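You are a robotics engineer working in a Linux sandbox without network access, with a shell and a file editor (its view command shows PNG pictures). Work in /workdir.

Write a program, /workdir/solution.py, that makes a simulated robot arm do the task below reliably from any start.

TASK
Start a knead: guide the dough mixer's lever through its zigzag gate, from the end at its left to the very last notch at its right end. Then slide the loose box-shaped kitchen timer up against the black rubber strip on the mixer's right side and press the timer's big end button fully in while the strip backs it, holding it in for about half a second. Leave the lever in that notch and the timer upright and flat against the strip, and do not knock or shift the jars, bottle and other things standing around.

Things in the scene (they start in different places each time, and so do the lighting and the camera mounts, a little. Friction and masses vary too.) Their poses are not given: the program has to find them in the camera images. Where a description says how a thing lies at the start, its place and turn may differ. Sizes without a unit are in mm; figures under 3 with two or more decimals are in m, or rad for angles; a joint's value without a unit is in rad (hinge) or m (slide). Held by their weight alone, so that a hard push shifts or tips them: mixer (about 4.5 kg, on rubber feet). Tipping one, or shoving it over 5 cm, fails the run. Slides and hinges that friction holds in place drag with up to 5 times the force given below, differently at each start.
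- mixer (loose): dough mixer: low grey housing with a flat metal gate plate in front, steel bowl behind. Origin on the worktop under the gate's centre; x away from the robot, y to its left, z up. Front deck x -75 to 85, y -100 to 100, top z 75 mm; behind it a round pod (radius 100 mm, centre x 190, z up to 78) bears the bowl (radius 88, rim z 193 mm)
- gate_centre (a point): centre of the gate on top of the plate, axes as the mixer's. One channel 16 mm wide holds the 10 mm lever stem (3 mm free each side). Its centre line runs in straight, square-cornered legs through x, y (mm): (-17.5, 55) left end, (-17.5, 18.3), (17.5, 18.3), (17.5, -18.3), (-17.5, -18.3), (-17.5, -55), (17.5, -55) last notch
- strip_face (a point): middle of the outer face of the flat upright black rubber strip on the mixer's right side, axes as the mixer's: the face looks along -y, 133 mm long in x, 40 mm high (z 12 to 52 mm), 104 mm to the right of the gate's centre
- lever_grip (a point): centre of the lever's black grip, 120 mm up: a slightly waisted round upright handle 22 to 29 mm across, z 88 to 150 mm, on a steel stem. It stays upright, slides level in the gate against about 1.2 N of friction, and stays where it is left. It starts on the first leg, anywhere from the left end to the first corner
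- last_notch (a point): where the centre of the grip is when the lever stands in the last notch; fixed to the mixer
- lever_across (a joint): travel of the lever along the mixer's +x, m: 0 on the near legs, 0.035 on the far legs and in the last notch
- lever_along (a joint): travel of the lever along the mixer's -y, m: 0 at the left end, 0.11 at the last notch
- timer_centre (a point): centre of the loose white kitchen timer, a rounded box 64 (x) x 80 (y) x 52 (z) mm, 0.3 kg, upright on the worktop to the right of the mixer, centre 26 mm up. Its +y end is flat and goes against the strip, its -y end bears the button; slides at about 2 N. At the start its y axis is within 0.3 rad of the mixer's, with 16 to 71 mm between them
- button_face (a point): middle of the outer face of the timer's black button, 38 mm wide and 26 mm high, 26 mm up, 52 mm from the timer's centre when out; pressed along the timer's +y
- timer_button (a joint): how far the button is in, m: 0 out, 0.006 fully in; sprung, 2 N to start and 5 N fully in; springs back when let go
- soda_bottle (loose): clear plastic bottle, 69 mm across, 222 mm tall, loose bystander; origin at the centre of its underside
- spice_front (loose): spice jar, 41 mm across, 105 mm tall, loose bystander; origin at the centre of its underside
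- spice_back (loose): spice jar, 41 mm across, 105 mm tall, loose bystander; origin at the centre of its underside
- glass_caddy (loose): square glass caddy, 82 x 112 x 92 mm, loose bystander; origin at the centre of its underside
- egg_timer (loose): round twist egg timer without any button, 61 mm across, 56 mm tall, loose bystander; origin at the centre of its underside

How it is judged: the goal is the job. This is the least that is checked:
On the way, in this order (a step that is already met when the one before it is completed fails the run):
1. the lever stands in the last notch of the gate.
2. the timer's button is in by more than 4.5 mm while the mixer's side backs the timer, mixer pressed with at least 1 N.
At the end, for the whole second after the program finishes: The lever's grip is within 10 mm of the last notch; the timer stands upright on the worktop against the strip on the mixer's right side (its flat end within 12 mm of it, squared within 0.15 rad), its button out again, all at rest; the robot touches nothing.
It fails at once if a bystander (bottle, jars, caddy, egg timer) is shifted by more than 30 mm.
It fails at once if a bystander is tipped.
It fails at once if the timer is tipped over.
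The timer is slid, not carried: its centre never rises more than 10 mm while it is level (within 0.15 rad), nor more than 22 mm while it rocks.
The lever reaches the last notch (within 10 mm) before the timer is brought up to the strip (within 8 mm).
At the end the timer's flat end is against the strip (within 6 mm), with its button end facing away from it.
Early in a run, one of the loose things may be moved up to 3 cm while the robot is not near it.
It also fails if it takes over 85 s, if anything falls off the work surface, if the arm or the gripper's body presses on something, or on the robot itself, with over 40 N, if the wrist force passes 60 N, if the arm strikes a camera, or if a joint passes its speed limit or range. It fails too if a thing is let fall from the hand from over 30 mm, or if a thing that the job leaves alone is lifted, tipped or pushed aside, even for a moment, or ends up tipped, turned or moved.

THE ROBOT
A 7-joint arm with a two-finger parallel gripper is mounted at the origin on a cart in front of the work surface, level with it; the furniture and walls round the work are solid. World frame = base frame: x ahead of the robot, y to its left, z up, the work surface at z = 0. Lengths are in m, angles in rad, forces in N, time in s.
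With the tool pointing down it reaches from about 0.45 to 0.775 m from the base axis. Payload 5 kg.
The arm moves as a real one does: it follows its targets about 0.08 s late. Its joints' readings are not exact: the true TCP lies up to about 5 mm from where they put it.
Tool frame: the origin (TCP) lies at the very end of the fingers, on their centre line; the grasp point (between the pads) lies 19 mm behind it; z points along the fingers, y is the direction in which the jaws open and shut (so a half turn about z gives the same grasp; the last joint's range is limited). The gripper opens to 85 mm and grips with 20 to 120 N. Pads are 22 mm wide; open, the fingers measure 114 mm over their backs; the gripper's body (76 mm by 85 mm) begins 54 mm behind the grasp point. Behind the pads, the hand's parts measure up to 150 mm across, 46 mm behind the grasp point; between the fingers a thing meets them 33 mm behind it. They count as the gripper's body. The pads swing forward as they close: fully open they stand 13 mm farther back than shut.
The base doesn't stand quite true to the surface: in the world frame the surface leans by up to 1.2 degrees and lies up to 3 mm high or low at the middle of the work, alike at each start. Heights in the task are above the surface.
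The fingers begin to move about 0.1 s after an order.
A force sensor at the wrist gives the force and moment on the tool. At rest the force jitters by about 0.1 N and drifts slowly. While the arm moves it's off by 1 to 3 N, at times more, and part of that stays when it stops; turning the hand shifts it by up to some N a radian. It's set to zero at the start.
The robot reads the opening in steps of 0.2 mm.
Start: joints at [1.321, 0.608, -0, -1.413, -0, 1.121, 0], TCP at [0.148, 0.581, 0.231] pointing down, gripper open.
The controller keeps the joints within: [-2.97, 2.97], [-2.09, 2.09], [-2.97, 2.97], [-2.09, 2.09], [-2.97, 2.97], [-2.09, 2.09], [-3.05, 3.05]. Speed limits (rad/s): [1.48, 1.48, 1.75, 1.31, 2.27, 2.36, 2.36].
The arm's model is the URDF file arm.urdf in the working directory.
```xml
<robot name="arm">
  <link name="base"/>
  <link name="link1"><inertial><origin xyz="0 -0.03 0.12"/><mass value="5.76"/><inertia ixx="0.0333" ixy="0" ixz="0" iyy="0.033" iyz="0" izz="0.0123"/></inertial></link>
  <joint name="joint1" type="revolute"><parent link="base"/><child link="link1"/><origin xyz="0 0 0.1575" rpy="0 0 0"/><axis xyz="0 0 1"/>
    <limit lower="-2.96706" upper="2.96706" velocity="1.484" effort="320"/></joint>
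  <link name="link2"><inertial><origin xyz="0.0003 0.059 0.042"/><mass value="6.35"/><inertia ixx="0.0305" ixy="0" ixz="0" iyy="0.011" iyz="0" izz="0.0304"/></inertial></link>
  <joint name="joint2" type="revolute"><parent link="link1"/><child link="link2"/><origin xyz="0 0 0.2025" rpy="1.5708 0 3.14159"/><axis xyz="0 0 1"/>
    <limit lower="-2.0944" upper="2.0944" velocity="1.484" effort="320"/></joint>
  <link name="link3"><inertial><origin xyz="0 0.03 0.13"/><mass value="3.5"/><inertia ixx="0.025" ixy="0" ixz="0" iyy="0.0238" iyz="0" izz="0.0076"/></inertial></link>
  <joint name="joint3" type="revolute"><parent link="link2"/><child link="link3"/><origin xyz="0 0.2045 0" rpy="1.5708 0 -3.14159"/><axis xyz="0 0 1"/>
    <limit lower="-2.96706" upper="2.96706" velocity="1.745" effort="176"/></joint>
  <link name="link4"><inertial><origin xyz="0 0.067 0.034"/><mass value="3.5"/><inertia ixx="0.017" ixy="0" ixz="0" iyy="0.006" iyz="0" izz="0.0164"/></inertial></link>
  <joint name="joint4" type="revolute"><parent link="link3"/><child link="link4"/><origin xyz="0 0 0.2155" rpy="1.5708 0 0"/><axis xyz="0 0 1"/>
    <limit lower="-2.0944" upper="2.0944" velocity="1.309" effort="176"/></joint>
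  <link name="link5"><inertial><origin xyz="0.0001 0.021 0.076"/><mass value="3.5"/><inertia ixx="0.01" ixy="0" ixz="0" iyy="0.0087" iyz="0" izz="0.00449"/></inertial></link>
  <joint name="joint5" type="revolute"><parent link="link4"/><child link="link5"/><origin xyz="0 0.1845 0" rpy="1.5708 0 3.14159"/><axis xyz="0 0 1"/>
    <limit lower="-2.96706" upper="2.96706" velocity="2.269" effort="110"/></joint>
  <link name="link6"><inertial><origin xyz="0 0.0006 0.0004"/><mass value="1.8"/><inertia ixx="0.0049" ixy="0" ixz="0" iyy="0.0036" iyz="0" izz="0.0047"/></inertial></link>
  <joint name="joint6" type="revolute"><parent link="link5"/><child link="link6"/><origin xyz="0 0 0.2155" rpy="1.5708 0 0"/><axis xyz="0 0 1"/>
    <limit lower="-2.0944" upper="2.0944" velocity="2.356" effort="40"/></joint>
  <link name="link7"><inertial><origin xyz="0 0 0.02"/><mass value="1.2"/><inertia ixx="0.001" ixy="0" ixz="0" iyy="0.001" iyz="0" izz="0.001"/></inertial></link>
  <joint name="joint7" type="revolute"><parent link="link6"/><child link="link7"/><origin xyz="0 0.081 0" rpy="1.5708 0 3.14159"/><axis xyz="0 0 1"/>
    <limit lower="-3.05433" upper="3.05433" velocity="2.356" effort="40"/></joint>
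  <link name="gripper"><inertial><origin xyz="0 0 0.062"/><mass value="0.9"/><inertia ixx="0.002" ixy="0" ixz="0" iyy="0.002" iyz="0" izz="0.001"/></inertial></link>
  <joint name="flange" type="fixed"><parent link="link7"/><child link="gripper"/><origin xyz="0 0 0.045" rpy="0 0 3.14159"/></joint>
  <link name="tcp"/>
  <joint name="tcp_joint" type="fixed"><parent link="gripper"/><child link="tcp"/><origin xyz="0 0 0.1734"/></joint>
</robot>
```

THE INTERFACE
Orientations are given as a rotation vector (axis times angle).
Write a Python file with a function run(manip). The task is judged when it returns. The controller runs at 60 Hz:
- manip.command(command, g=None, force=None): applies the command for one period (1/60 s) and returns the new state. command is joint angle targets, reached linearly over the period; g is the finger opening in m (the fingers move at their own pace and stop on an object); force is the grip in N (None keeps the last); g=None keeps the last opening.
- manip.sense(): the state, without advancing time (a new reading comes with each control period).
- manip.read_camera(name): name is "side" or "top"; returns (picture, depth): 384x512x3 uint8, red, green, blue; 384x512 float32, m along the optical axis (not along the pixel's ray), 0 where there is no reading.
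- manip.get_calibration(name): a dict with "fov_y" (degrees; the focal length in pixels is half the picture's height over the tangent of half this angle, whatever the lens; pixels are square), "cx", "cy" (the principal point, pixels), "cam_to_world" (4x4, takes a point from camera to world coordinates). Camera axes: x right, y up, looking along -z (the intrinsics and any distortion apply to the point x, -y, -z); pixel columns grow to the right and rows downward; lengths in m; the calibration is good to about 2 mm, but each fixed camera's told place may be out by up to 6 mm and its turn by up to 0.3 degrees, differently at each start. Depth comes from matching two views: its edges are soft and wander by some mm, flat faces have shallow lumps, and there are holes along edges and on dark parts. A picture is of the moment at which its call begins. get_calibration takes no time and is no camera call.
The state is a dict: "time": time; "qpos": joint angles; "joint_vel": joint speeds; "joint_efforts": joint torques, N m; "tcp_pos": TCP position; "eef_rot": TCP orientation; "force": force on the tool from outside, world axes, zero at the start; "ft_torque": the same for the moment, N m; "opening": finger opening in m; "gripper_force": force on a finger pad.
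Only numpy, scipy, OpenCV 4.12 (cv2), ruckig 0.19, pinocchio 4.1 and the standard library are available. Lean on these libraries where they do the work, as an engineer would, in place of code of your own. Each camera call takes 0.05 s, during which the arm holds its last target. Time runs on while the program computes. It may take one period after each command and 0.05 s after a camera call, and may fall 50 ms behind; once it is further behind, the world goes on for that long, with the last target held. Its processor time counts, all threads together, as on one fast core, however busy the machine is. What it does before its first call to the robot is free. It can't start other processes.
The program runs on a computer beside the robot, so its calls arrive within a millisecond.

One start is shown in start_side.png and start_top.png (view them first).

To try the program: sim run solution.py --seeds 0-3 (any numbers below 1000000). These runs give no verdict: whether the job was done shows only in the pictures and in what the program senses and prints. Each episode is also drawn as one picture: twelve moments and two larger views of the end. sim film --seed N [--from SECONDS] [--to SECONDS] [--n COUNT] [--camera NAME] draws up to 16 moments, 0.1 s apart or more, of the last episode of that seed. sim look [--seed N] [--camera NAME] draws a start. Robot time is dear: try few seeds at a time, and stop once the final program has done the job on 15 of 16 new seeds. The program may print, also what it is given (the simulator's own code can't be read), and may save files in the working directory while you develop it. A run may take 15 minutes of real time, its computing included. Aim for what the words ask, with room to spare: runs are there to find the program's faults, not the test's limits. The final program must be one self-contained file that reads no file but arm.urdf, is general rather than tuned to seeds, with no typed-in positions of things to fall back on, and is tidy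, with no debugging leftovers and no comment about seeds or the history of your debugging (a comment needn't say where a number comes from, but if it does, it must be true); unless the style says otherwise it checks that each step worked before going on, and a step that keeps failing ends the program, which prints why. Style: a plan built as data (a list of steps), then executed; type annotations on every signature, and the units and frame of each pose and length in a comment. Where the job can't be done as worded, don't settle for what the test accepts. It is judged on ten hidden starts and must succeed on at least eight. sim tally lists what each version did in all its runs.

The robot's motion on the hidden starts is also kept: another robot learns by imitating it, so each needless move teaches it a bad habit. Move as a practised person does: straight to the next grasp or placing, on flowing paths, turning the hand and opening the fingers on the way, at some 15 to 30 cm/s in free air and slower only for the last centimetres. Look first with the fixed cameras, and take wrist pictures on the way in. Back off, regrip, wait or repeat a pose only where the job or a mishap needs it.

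View /workdir/start_side.png

View /workdir/start_top.png

```bash
cd /workdir; ls -la; sim --help; cat arm.urdf | head -60; python -c "import matplotlib; print(matplotlib.__version__)"; nproc
```

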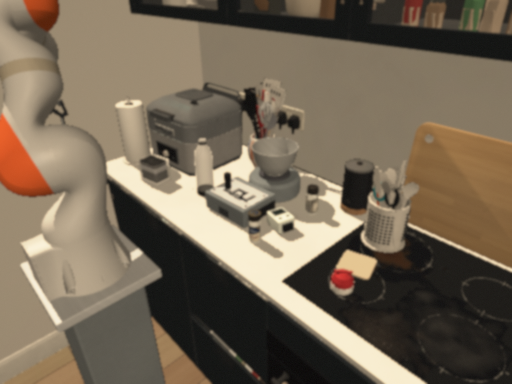

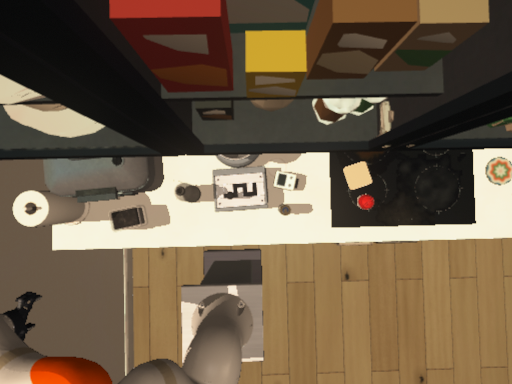

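```text
total 448
drwxr-xr-x  3 agent agent   4096 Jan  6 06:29 .
drwxr-xr-x 23 root  root    4096 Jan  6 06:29 ..
-rw-r--r--  1 agent agent   3293 Jan  1  1970 arm.urdf
drwxr-xr-x  2 agent agent   4096 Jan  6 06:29 pics
-rw-r--r--  1 agent agent 238858 Jan  1  1970 start_side.png
-rw-r--r--  1 agent agent 196953 Jan  1  1970 start_top.png
usage: sim [-h] {run,look,film,tally} ...

positional arguments:
  {run,look,film,tally}

options:
  -h, --help            show this help message and exit
<robot name="arm">
  <link name="base"/>
  <link name="link1"><inertial><origin xyz="0 -0.03 0.12"/><mass value="5.76"/><inertia ixx="0.0333" ixy="0" ixz="0" iyy="0.033" iyz="0" izz="0.0123"/></inertial></link>
  <joint name="joint1" type="revolute"><parent link="base"/><child link="link1"/><origin xyz="0 0 0.1575" rpy="0 0 0"/><axis xyz="0 0 1"/>
    <limit lower="-2.96706" upper="2.96706" velocity="1.484" effort="320"/></joint>
  <link name="link2"><inertial><origin xyz="0.0003 0.059 0.042"/><mass value="6.35"/><inertia ixx="0.0305" ixy="0" ixz="0" iyy="0.011" iyz="0" izz="0.0304"/></inertial></link>
  <joint name="joint2" type="revolute"><parent link="link1"/><child link="link2"/><origin xyz="0 0 0.2025" rpy="1.5708 0 3.14159"/><axis xyz="0 0 1"/>
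    <limit lower="-2.0944" upper="2.0944" velocity="1.484" effort="320"/></joint>
  <link name="link3"><inertial><origin xyz="0 0.03 0.13"/><mass value="3.5"/><inertia ixx="0.025" ixy="0" ixz="0" iyy="0.0238" iyz="0" izz="0.0076"/></inertial></link>
  <joint name="joint3" type="revolute"><parent link="link2"/><child link="link3"/><origin xyz="0 0.2045 0" rpy="1.5708 0 -3.14159"/><axis xyz="0 0 1"/>
    <limit lower="-2.96706" upper="2.96706" velocity="1.745" effort="176"/></joint>
  <link name="link4"><inertial><origin xyz="0 0.067 0.034"/><mass value="3.5"/><inertia ixx="0.017" ixy="0" ixz="0" iyy="0.006" iyz="0" izz="0.0164"/></inertial></link>
  <joint name="joint4" type="revolute"><parent link="link3"/><child link="link4"/><origin xyz="0 0 0.2155" rpy="1.5708 0 0"/><axis xyz="0 0 1"/>
    <limit lower="-2.0944" upper="2.0944" velocity="1.309" effort="176"/></joint>
  <link name="link5"><inertial><origin xyz="0.0001 0.021 0.076"/><mass value="3.5"/><inertia ixx="0.01" ixy="0" ixz="0" iyy="0.0087" iyz="0" izz="0.00449"/></inertial></link>
  <joint name="joint5" type="revolute"><parent link="link4"/><child link="link5"/><origin xyz="0 0.1845 0" rpy="1.5708 0 3.14159"/><axis xyz="0 0 1"/>
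    <limit lower="-2.96706" upper="2.96706" velocity="2.269" effort="110"/></joint>
  <link name="link6"><inertial><origin xyz="0 0.0006 0.0004"/><mass value="1.8"/><inertia ixx="0.0049" ixy="0" ixz="0" iyy="0.0036" iyz="0" izz="0.0047"/></inertial></link>
  <joint name="joint6" type="revolute"><parent link="link5"/><child link="link6"/><origin xyz="0 0 0.2155" rpy="1.5708 0 0"/><axis xyz="0 0 1"/>
    <limit lower="-2.0944" upper="2.0944" velocity="2.356" effort="40"/></joint>
  <link name="link7"><inertial><origin xyz="0 0 0.02"/><mass value="1.2"/><inertia ixx="0.001" ixy="0" ixz="0" iyy="0.001" iyz="0" izz="0.001"/></inertial></link>
  <joint name="joint7" type="revolute"><parent link="link6"/><child link="link7"/><origin xyz="0 0.081 0" rpy="1.5708 0 3.14159"/><axis xyz="0 0 1"/>
    <limit lower="-3.05433" upper="3.05433" velocity="2.356" effort="40"/></joint>
  <link name="gripper"><inertial><origin xyz="0 0 0.062"/><mass value="0.9"/><inertia ixx="0.002" ixy="0" ixz="0" iyy="0.002" iyz="0" izz="0.001"/></inertial></link>
  <joint name="flange" type="fixed"><parent link="link7"/><child link="gripper"/><origin xyz="0 0 0.045" rpy="0 0 3.14159"/></joint>
  <link name="tcp"/>
  <joint name="tcp_joint" type="fixed"><parent link="gripper"/><child link="tcp"/><origin xyz="0 0 0.1734"/></joint>
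</robot>4
Traceback (most recent call last):
  File "<string>", line 1, in <module>
    import matplotlib; print(matplotlib.__version__)
    ^^^^^^^^^^^^^^^^^
ModuleNotFoundError: No module named 'matplotlib'
```

```bash
cd /workdir; sim run --help; sim look --help; sim film --help; mkdir -p dev; cat > dev/grab.py <<'E'
import numpy as np, pickle, time, os
def run(manip):
    d={}
    d['state']=manip.sense()
    for n in ('side','top'):
        d[n+'_cal']=manip.get_calibration(n)
        d[n]=[manip.read_camera(n) for i in range(3)]
    k=len([f for f in os.listdir('/workdir/dev') if f.endswith('.pkl')])
    print(k,d['state'],d['side_cal'],d['top_cal'])
    pickle.dump(d,open('/workdir/dev/g%d_%d.pkl'%(k,os.getpid()),'wb'))
E
sim run dev/grab.py --seeds 0-3; ls dev pics
```

```text
usage: sim run [-h] [--seeds SEEDS] [--film] program

positional arguments:
  program

options:
  -h, --help     show this help message and exit
  --seeds SEEDS
  --film
usage: sim look [-h] [--seed SEED] [--camera CAMERA]

options:
  -h, --help       show this help message and exit
  --seed SEED
  --camera CAMERA
usage: sim film [-h] [--seed SEED] [--from START] [--to STOP] [--n N]
                [--camera CAMERA]

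options:
  -h, --help       show this help message and exit
  --seed SEED
  --from START
  --to STOP
  --n N
  --camera CAMERA
seed 0: ran (1.6 s)
  peaks (forces smoothed over 0.04 s; joint_speed as a share of its limit): {'wrist_N': 0.03, 'joint_speed': 0.0}
  printed:
    0 {'time': 0.0, 'qpos': array([ 1.32099792e+00,  6.07798948e-01,  4.12859177e-06, -1.41319880e+00,
           -1.12939278e-07,  1.12059369e+00,  4.17565441e-06]), 'joint_vel': array([-0.00109292, -0.0006153 , -0.00066754,  0.00017446,  0.00060179,
            0.00214955,  0.00013399]), 'joint_efforts': array([-3.56740487e-01, -5.78720035e+01, -6.02043822e-01,  2.39951222e+01,
           -6.61793349e-01, -1.87801368e-02,  4.55135647e-03]), 'tcp_pos': array([0.14832052, 0.58136843, 0.23132216]), 'eef_rot': array([-2.48087111e+00, -1.92739903e+00,  6.61398571e-07]), 'force': array([0., 0., 0.]), 'ft_torque': array([-0.00334328, -0.00216255, -0.00502882]), 'gripper_force': 0.0, 'opening': 0.08547} {'fov_y': 53.202579693301296, 'cx': 253.0549688914302, 'cy': 187.9641701142621, 'cam_to_world': array([[ 0.72730602,  0.35208288, -0.58912105, -0.23621683],
           [-0.68592737,  0.34411967, -0.64115934, -0.98610632],
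           [-0.02301309,  0.8704133 ,  0.49178358,  0.74556007],
           [ 0.        ,  0.        ,  0.        ,  1.        ]])} {'fov_y': 56.20591097998889, 'cx': 256.84629803733884, 'cy': 186.1116161831609, 'cam_to_world': array([[ 0.00271914,  0.99903407, -0.04385813,  0.49742947],
           [-0.9999773 ,  0.00298683,  0.00603912, -0.10732538],
           [ 0.00616428,  0.04384071,  0.99901952,  1.41313818],
           [ 0.        ,  0.        ,  0.        ,  1.        ]])}
seed 1: ran (1.6 s)
  peaks (forces smoothed over 0.04 s; joint_speed as a share of its limit): {'wrist_N': 0.03, 'joint_speed': 0.0}
  printed:
    1 {'time': 0.0, 'qpos': array([ 1.32100058e+00,  6.07801381e-01,  4.25788057e-07, -1.41320144e+00,
            6.37100091e-07,  1.12060071e+00, -1.07238836e-06]), 'joint_vel': array([-0.00094484, -0.00023922,  0.00126451,  0.00105052,  0.0007289 ,
            0.00138087,  0.00042412]), 'joint_efforts': array([-3.56076579e-01, -5.78670634e+01, -5.99668936e-01,  2.40010029e+01,
           -6.57392770e-01, -1.68827918e-02,  4.47400777e-03]), 'tcp_pos': array([0.1483199 , 0.5813648 , 0.23131975]), 'eef_rot': array([ 2.48086398e+00,  1.92740251e+00, -1.42825587e-05]), 'force': array([0., 0., 0.]), 'ft_torque': array([ 0.00496249, -0.01135394,  0.00335918]), 'gripper_force': 0.0, 'opening': 0.08547} {'fov_y': 53.202579693301296, 'cx': 253.0549688914302, 'cy': 187.9641701142621, 'cam_to_world': array([[ 0.73346685,  0.36093666, -0.57597839, -0.21846279],
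           [-0.67963782,  0.37583506, -0.62995273, -0.98100507],
           [-0.01090016,  0.85350614,  0.52096876,  0.76860749],
           [ 0.        ,  0.        ,  0.        ,  1.        ]])} {'fov_y': 56.20591097998889, 'cx': 256.84629803733884, 'cy': 186.1116161831609, 'cam_to_world': array([[-0.01925219,  0.99962876, -0.01927946,  0.4971726 ],
           [-0.99975535, -0.01903743,  0.01126161, -0.11803711],
           [ 0.01089039,  0.01949156,  0.99975071,  1.40870696],
           [ 0.        ,  0.        ,  0.        ,  1.        ]])}
seed 2: ran (1.6 s)
  peaks (forces smoothed over 0.04 s; joint_speed as a share of its limit): {'wrist_N': 0.03, 'joint_speed': 0.0}
  printed:
    3 {'time': 0.0, 'qpos': array([ 1.32100415e+00,  6.07801472e-01,  2.13345517e-06, -1.41319904e+00,
           -2.25160906e-06,  1.12060284e+00,  6.97091646e-07]), 'joint_vel': array([ 0.00055102,  0.00016483,  0.00077801, -0.00056381,  0.00060389,
            0.00086416,  0.00011109]), 'joint_efforts': array([-3.56829608e-01, -5.78715979e+01, -6.07052308e-01,  2.39950684e+01,
           -6.60439956e-01, -1.84448592e-02, -7.92144127e-04]), 'tcp_pos': array([0.14831776, 0.58136585, 0.23132056]), 'eef_rot': array([ 2.48085875e+00,  1.92740732e+00, -1.24996429e-05]), 'force': array([0., 0., 0.]), 'ft_torque': array([ 0.00124979,  0.00652021, -0.00355115]), 'gripper_force': 0.0, 'opening': 0.08547} {'fov_y': 53.202579693301296, 'cx': 253.0549688914302, 'cy': 187.9641701142621, 'cam_to_world': array([[ 0.74133625,  0.33984084, -0.57873031, -0.21342025],
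           [-0.67082971,  0.34926415, -0.65421865, -0.98608105],
           [-0.02020046,  0.87322549,  0.48689751,  0.763681  ],
           [ 0.        ,  0.        ,  0.        ,  1.        ]])} {'fov_y': 56.20591097998889, 'cx': 256.84629803733884, 'cy': 186.1116161831609, 'cam_to_world': array([[-2.94494227e-02,  9.98699706e-01, -4.16128472e-02,
             4.83659421e-01],
           [-9.99566088e-01, -2.93986541e-02,  1.83157503e-03,
            -1.25424458e-01],
           [ 6.05831737e-04,  4.16487298e-02,  9.99132132e-01,
             1.43771244e+00],
           [ 0.00000000e+00,  0.00000000e+00,  0.00000000e+00,
             1.00000000e+00]])}
seed 3: ran (1.6 s)
  peaks (forces smoothed over 0.04 s; joint_speed as a share of its limit): {'wrist_N': 0.03, 'joint_speed': 0.0}
  printed:
    2 {'time': 0.0, 'qpos': array([ 1.32100158e+00,  6.07800994e-01, -5.18464989e-07, -1.41319935e+00,
            4.21061275e-06,  1.12059931e+00,  1.53432719e-06]), 'joint_vel': array([ 2.24172432e-05,  3.64687718e-04, -2.87114544e-05, -3.28029624e-04,
            1.13274228e-04, -3.96349423e-06, -2.09730523e-05]), 'joint_efforts': array([-3.51814117e-01, -5.78694883e+01, -6.04473135e-01,  2.39905568e+01,
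           -6.60568389e-01, -1.55775004e-02,  5.50502803e-03]), 'tcp_pos': array([0.14831927, 0.58136647, 0.23132073]), 'eef_rot': array([ 2.48087132e+00,  1.92740038e+00, -1.20514064e-05]), 'force': array([0., 0., 0.]), 'ft_torque': array([-0.00330275, -0.00459142, -0.00702108]), 'gripper_force': 0.0, 'opening': 0.08547} {'fov_y': 53.202579693301296, 'cx': 253.0549688914302, 'cy': 187.9641701142621, 'cam_to_world': array([[ 0.74927817,  0.31421191, -0.58296922, -0.23649149],
           [-0.66175879,  0.3893182 , -0.64070793, -0.98855301],
           [ 0.02564247,  0.86585346,  0.49964012,  0.76056044],
           [ 0.        ,  0.        ,  0.        ,  1.        ]])} {'fov_y': 56.20591097998889, 'cx': 256.84629803733884, 'cy': 186.1116161831609, 'cam_to_world': array([[-0.01252685,  0.99955168, -0.02719415,  0.49887157],
           [-0.99991973, -0.01247054,  0.00223923, -0.12587495],
           [ 0.0018991 ,  0.02722002,  0.99962766,  1.43251831],
           [ 0.        ,  0.        ,  0.        ,  1.        ]])}
4 run
dev:
g0_909.pkl
g1_913.pkl
g2_911.pkl
g3_910.pkl
grab.py

pics:
```

```bash
cd /workdir; cat > dev/view.py <<'E'
import pickle,glob,cv2,numpy as np
rows=[];rows2=[]
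for f in sorted(glob.glob('dev/g*.pkl')):
    d=pickle.load(open(f,'rb'))
    for n,(x0,y0,w,h),R in (('top',(160,130,170,110),rows),('side',(180,120,170,140),rows2)):
        im,dp=d[n][0]
        c=cv2.resize(im[y0:y0+h,x0:x0+w,::-1],None,fx=4,fy=4,interpolation=cv2.INTER_NEAREST)
        cal=d[n+'_cal'];f_=192/np.tan(np.radians(cal['fov_y'])/2)
        v,u=np.mgrid[:384,:512]
        P=np.stack([(u-cal['cx'])/f_*dp,-(v-cal['cy'])/f_*dp,-dp],-1)@cal['cam_to_world'][:3,:3].T+cal['cam_to_world'][:3,3]
        z=np.clip((P[...,2]+.02)/.2*255,0,255).astype(np.uint8)
        zc=cv2.applyColorMap(z,cv2.COLORMAP_TURBO);zc[dp==0]=0
        R.append(np.hstack([c,cv2.resize(zc[y0:y0+h,x0:x0+w],None,fx=4,fy=4,interpolation=cv2.INTER_NEAREST)]))
        print(n,np.abs(d[n][0][1]-d[n][1][1])[y0:y0+h,x0:x0+w].__array__().ravel()[::1].__class__, np.median(np.abs(d[n][0][1]-d[n][1][1])[y0:y0+h,x0:x0+w]),np.abs(d[n][0][0].astype(int)-d[n][1][0]).mean())
cv2.imwrite('dev/top.png',np.vstack(rows));cv2.imwrite('dev/side.png',np.vstack(rows2[:3]))
E
python dev/view.py; sim look --seed 0; ls pics
```

View /workdir/dev/top.png

View /workdir/dev/side.png

```text
top <class 'numpy.ndarray'> 0.0031030774 0.395050048828125
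side <class 'numpy.ndarray'> 0.0038574934 0.6918538411458334
top <class 'numpy.ndarray'> 0.003172338 0.4113752577039931
side <class 'numpy.ndarray'> 0.0038115978 0.687255859375
top <class 'numpy.ndarray'> 0.0031803846 0.3997446695963542
side <class 'numpy.ndarray'> 0.0040828586 0.7114596896701388
top <class 'numpy.ndarray'> 0.0032779574 0.4505276150173611
side <class 'numpy.ndarray'> 0.0042034388 0.7199588351779513
picture: /workdir/pics/look_1.png
look_1.png
```

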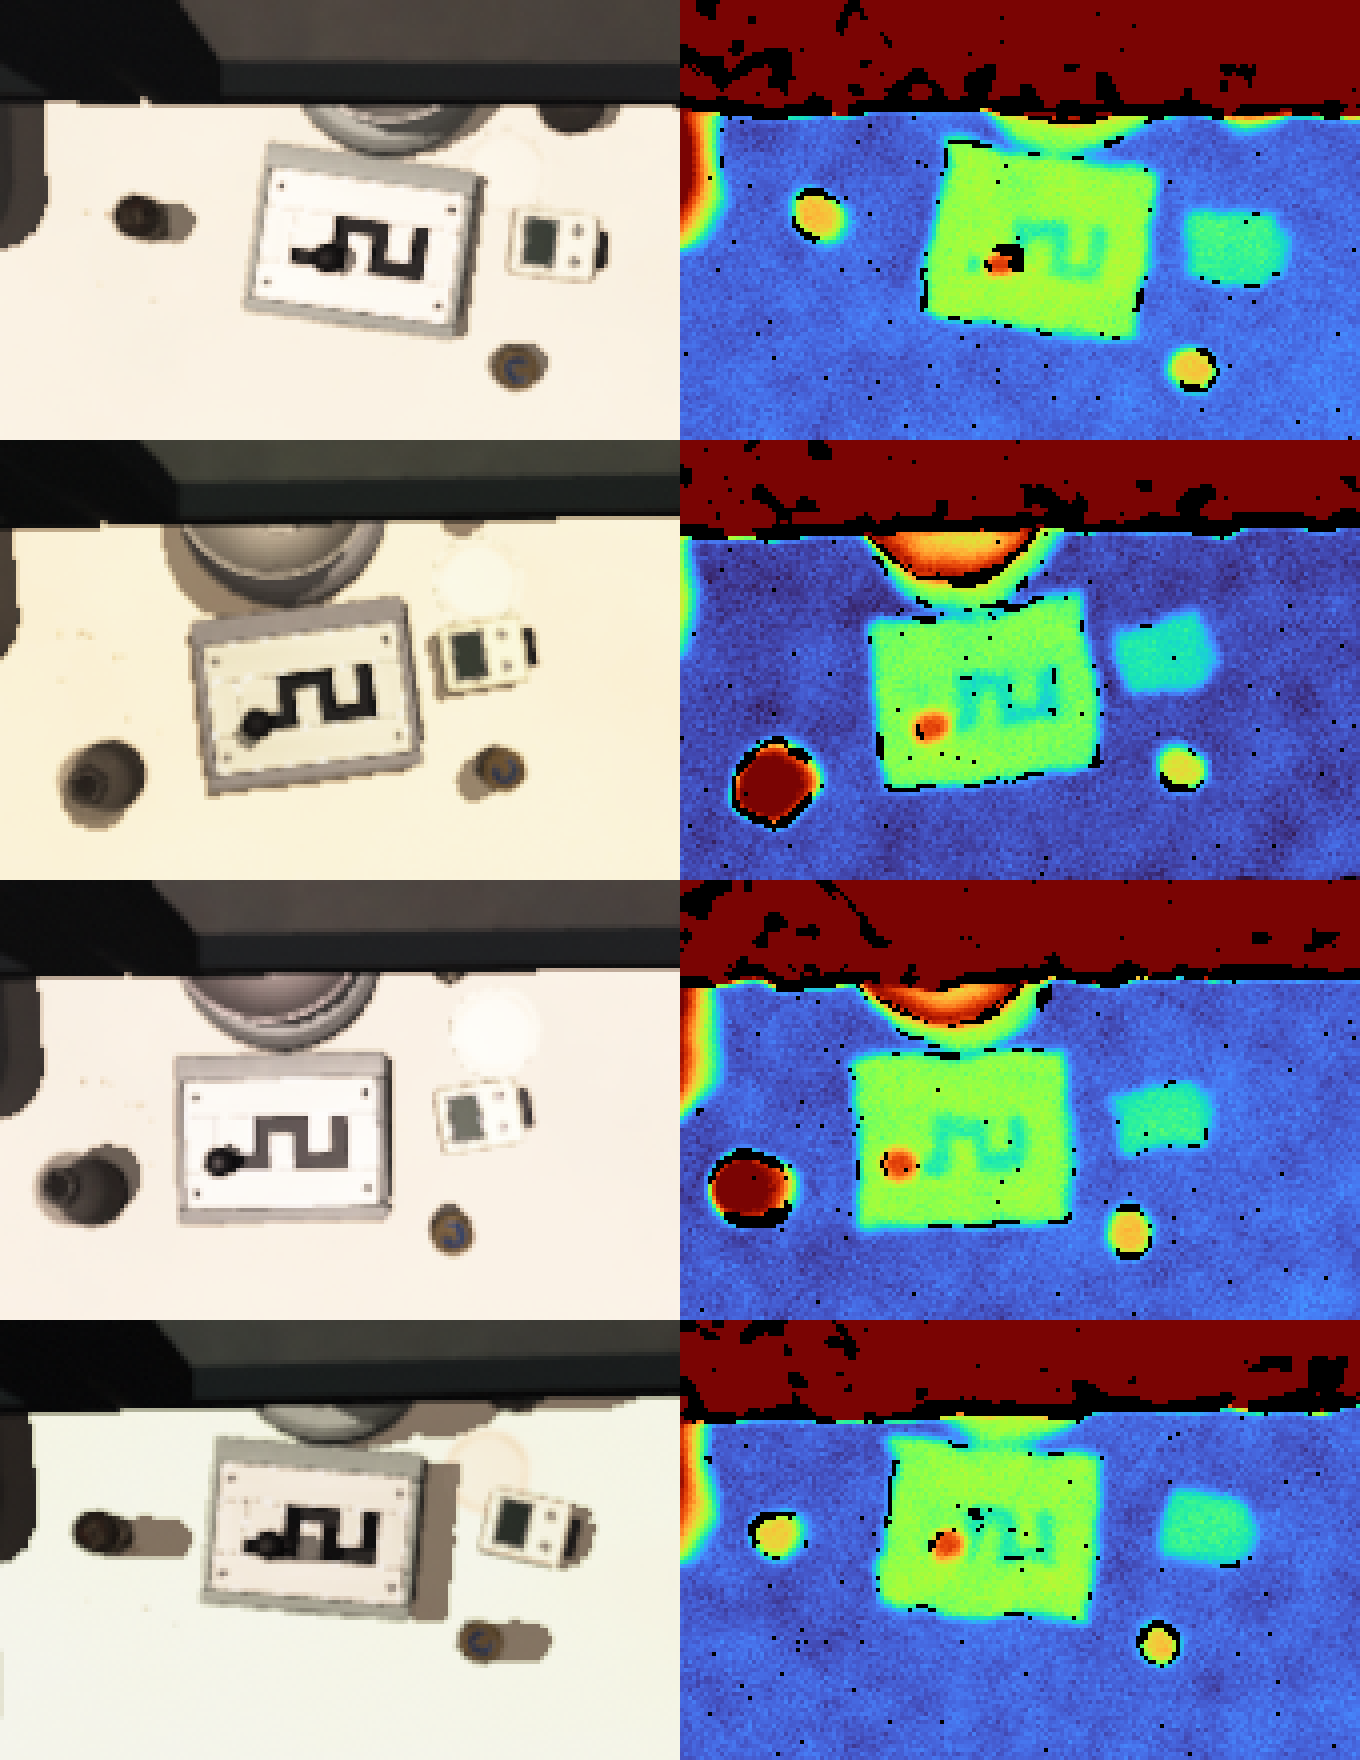

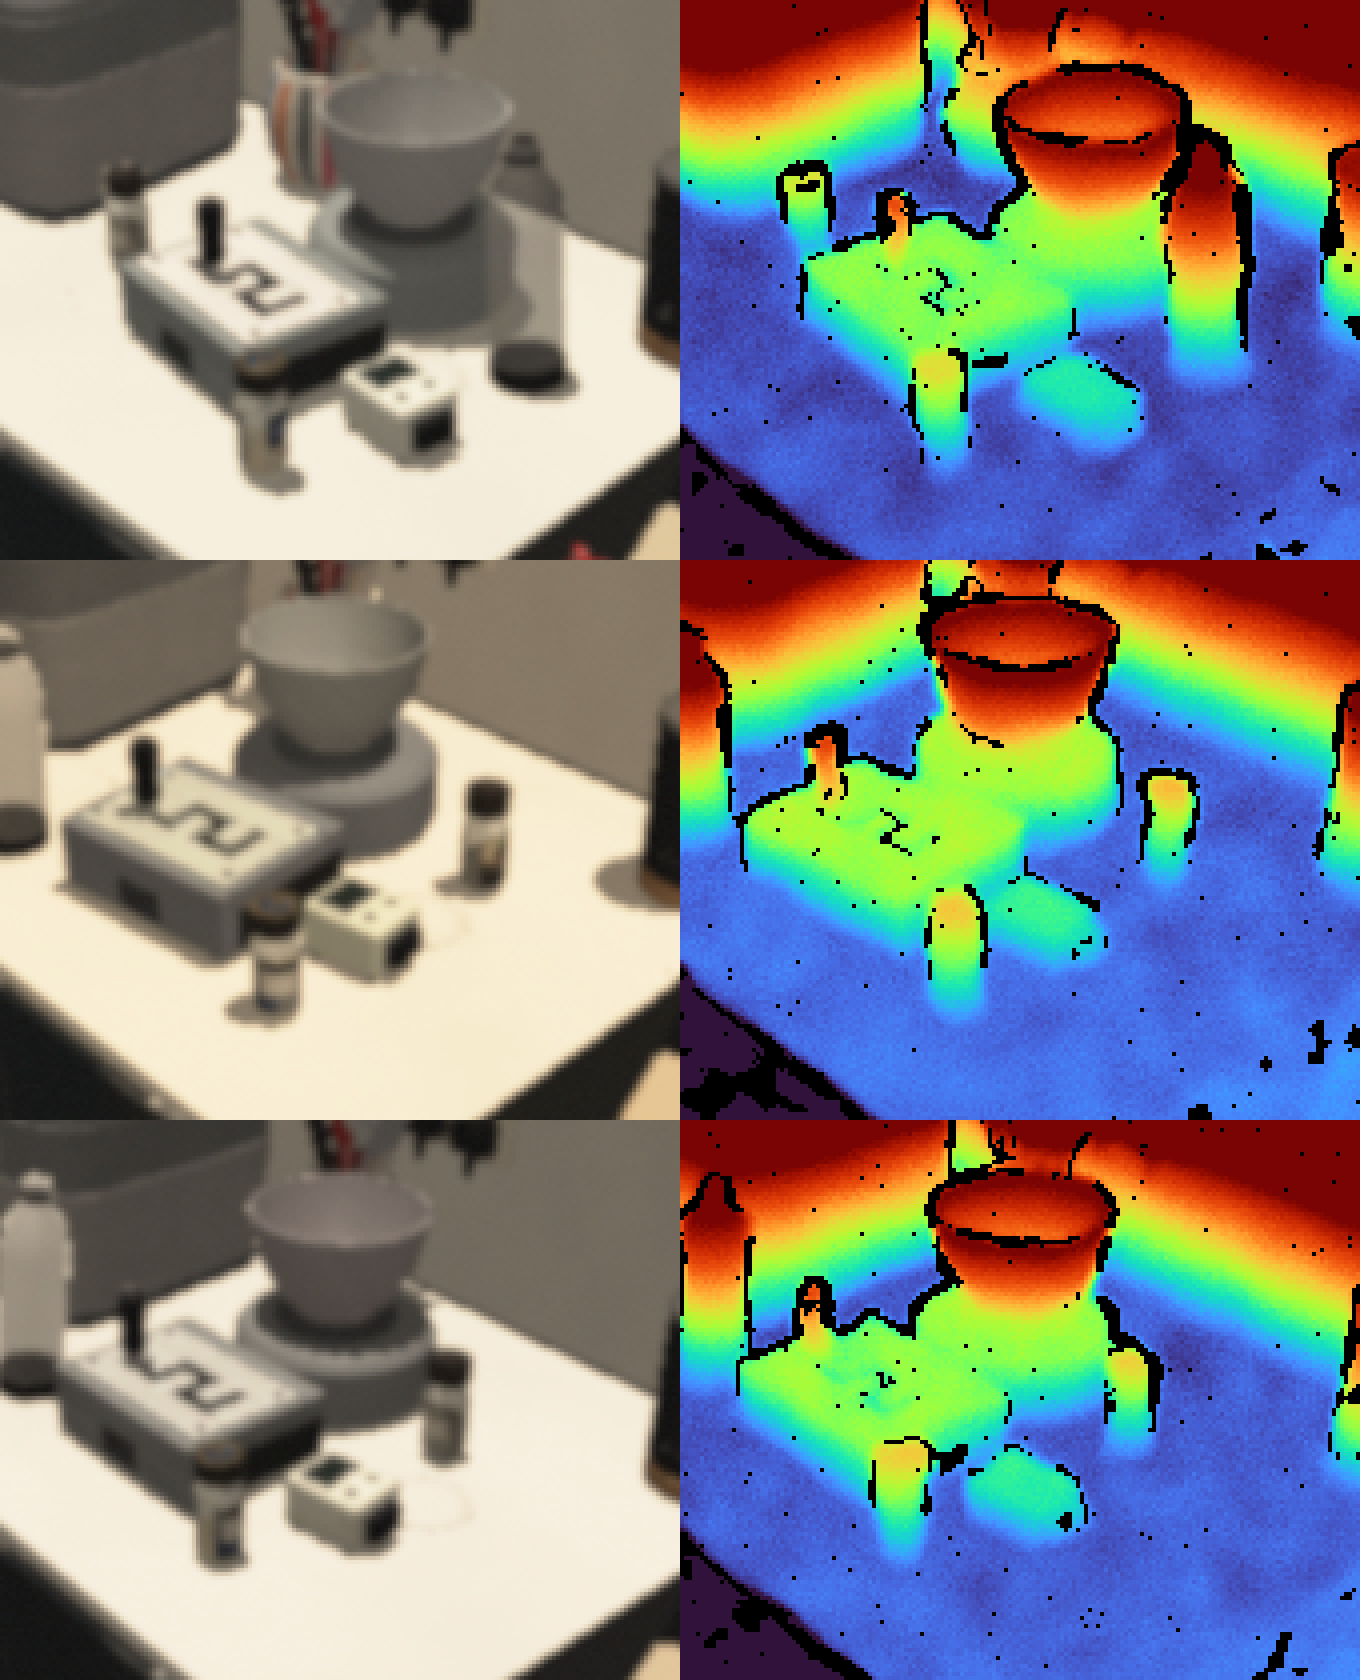

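View /workdir/pics/look_1.png

```bash
cd /workdir; cat > dev/view2.py <<'E'
import pickle,glob,cv2,numpy as np
def cloud(d,n):
    dps=np.array([x[1] for x in d[n]]);dps[dps==0]=np.nan
    dp=np.nanmean(dps,0)
    cal=d[n+'_cal'];f_=192/np.tan(np.radians(cal['fov_y'])/2)
    v,u=np.mgrid[:384,:512]
    return np.stack([(u-cal['cx'])/f_*dp,-(v-cal['cy'])/f_*dp,-dp],-1)@cal['cam_to_world'][:3,:3].T+cal['cam_to_world'][:3,3]
out=[]
for f in sorted(glob.glob('dev/g*.pkl'))[:4]:
    d=pickle.load(open(f,'rb'))
    H=np.full((300,500),-.05)
    for n in('top','side'):
        P=cloud(d,n).reshape(-1,3);P=P[np.isfinite(P[:,0])]
        fl=P[(abs(P[:,2])<.02)&(P[:,0]>.45)&(P[:,0]<.8)&(abs(P[:,1])<.4)]
        for i in range(4):
            c=np.linalg.lstsq(np.c_[fl[:,0]-.55,fl[:,1],np.ones(len(fl))],fl[:,2],rcond=None)[0]
            r=fl[:,2]-np.c_[fl[:,0]-.55,fl[:,1],np.ones(len(fl))]@c; fl=fl[abs(r)<2.5*r.std()]
        print(n,c.round(4),r.std().round(4))
        hi=P[(P[:,2]>.4)&(P[:,2]<1.0)&(P[:,0]>.4)&(abs(P[:,1])<.3)&(P[:,0]<.9)]
        if len(hi):print(' cabinet',np.percentile(hi[:,0],[1,10,50]),np.percentile(hi[:,2],[1,10,50]))
        P=P[P[:,2]<.45]
        i=((1.2-P[:,0])/.004).astype(int);j=((1-P[:,1])/.004).astype(int);ok=(i>=0)&(i<300)&(j>=0)&(j<500)
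        np.maximum.at(H,(i[ok],j[ok]),P[ok,2])
    im=cv2.applyColorMap(np.clip((H+.05)/.45*255,0,255).astype(np.uint8),cv2.COLORMAP_TURBO)
    for x in np.arange(0,1.2,.2):cv2.line(im,(0,int((1.2-x)/.004)),(500,int((1.2-x)/.004)),(90,90,90))
    for y in np.arange(-1,1,.2):cv2.line(im,(int((1-y)/.004),0),(int((1-y)/.004),300),(90,90,90))
    out.append(cv2.resize(im,None,fx=1.6,fy=1.6))
cv2.imwrite('dev/h.png',np.vstack([np.hstack(out[:2]),np.hstack(out[2:])]))
E
python dev/view2.py 2>&1 | grep -v -i warn
```

View /workdir/dev/h.png

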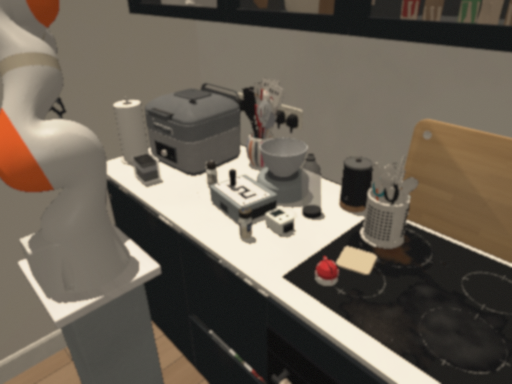

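```text
  dp=np.nanmean(dps,0)
top [-0.0158 -0.0049  0.0043] 0.0025
 cabinet [0.59915591 0.60348408 0.65603169] [0.62571643 0.63633339 0.87495381]
side [-0.0039  0.0002 -0.0019] 0.0036
 cabinet [0.59630959 0.59822629 0.60463639] [0.55592831 0.61249523 0.64123263]
top [-0.0099 -0.0016 -0.0049] 0.0027
 cabinet [0.59226877 0.59550896 0.64876794] [0.62041214 0.62925308 0.86459529]
side [-0.0022 -0.001   0.0048] 0.0026
 cabinet [0.59309832 0.59495553 0.59902855] [0.5502555  0.61097108 0.63380349]
top [-0.0049 -0.0074  0.0009] 0.0028
 cabinet [0.59596021 0.59969904 0.65304415] [0.62328687 0.63478473 0.88662744]
side [-0.0034 -0.0027  0.0018] 0.0024
 cabinet [0.59616308 0.59802359 0.60658002] [0.56226363 0.6150001  0.64445565]
top [-0.0051 -0.0036  0.0019] 0.0028
 cabinet [0.59920227 0.60177198 0.65522738] [0.62221464 0.63628654 0.84829673]
side [-0.0014 -0.0009  0.0039] 0.0024
 cabinet [0.59615582 0.59896328 0.61653972] [0.57459846 0.62547384 0.6558084 ]
```

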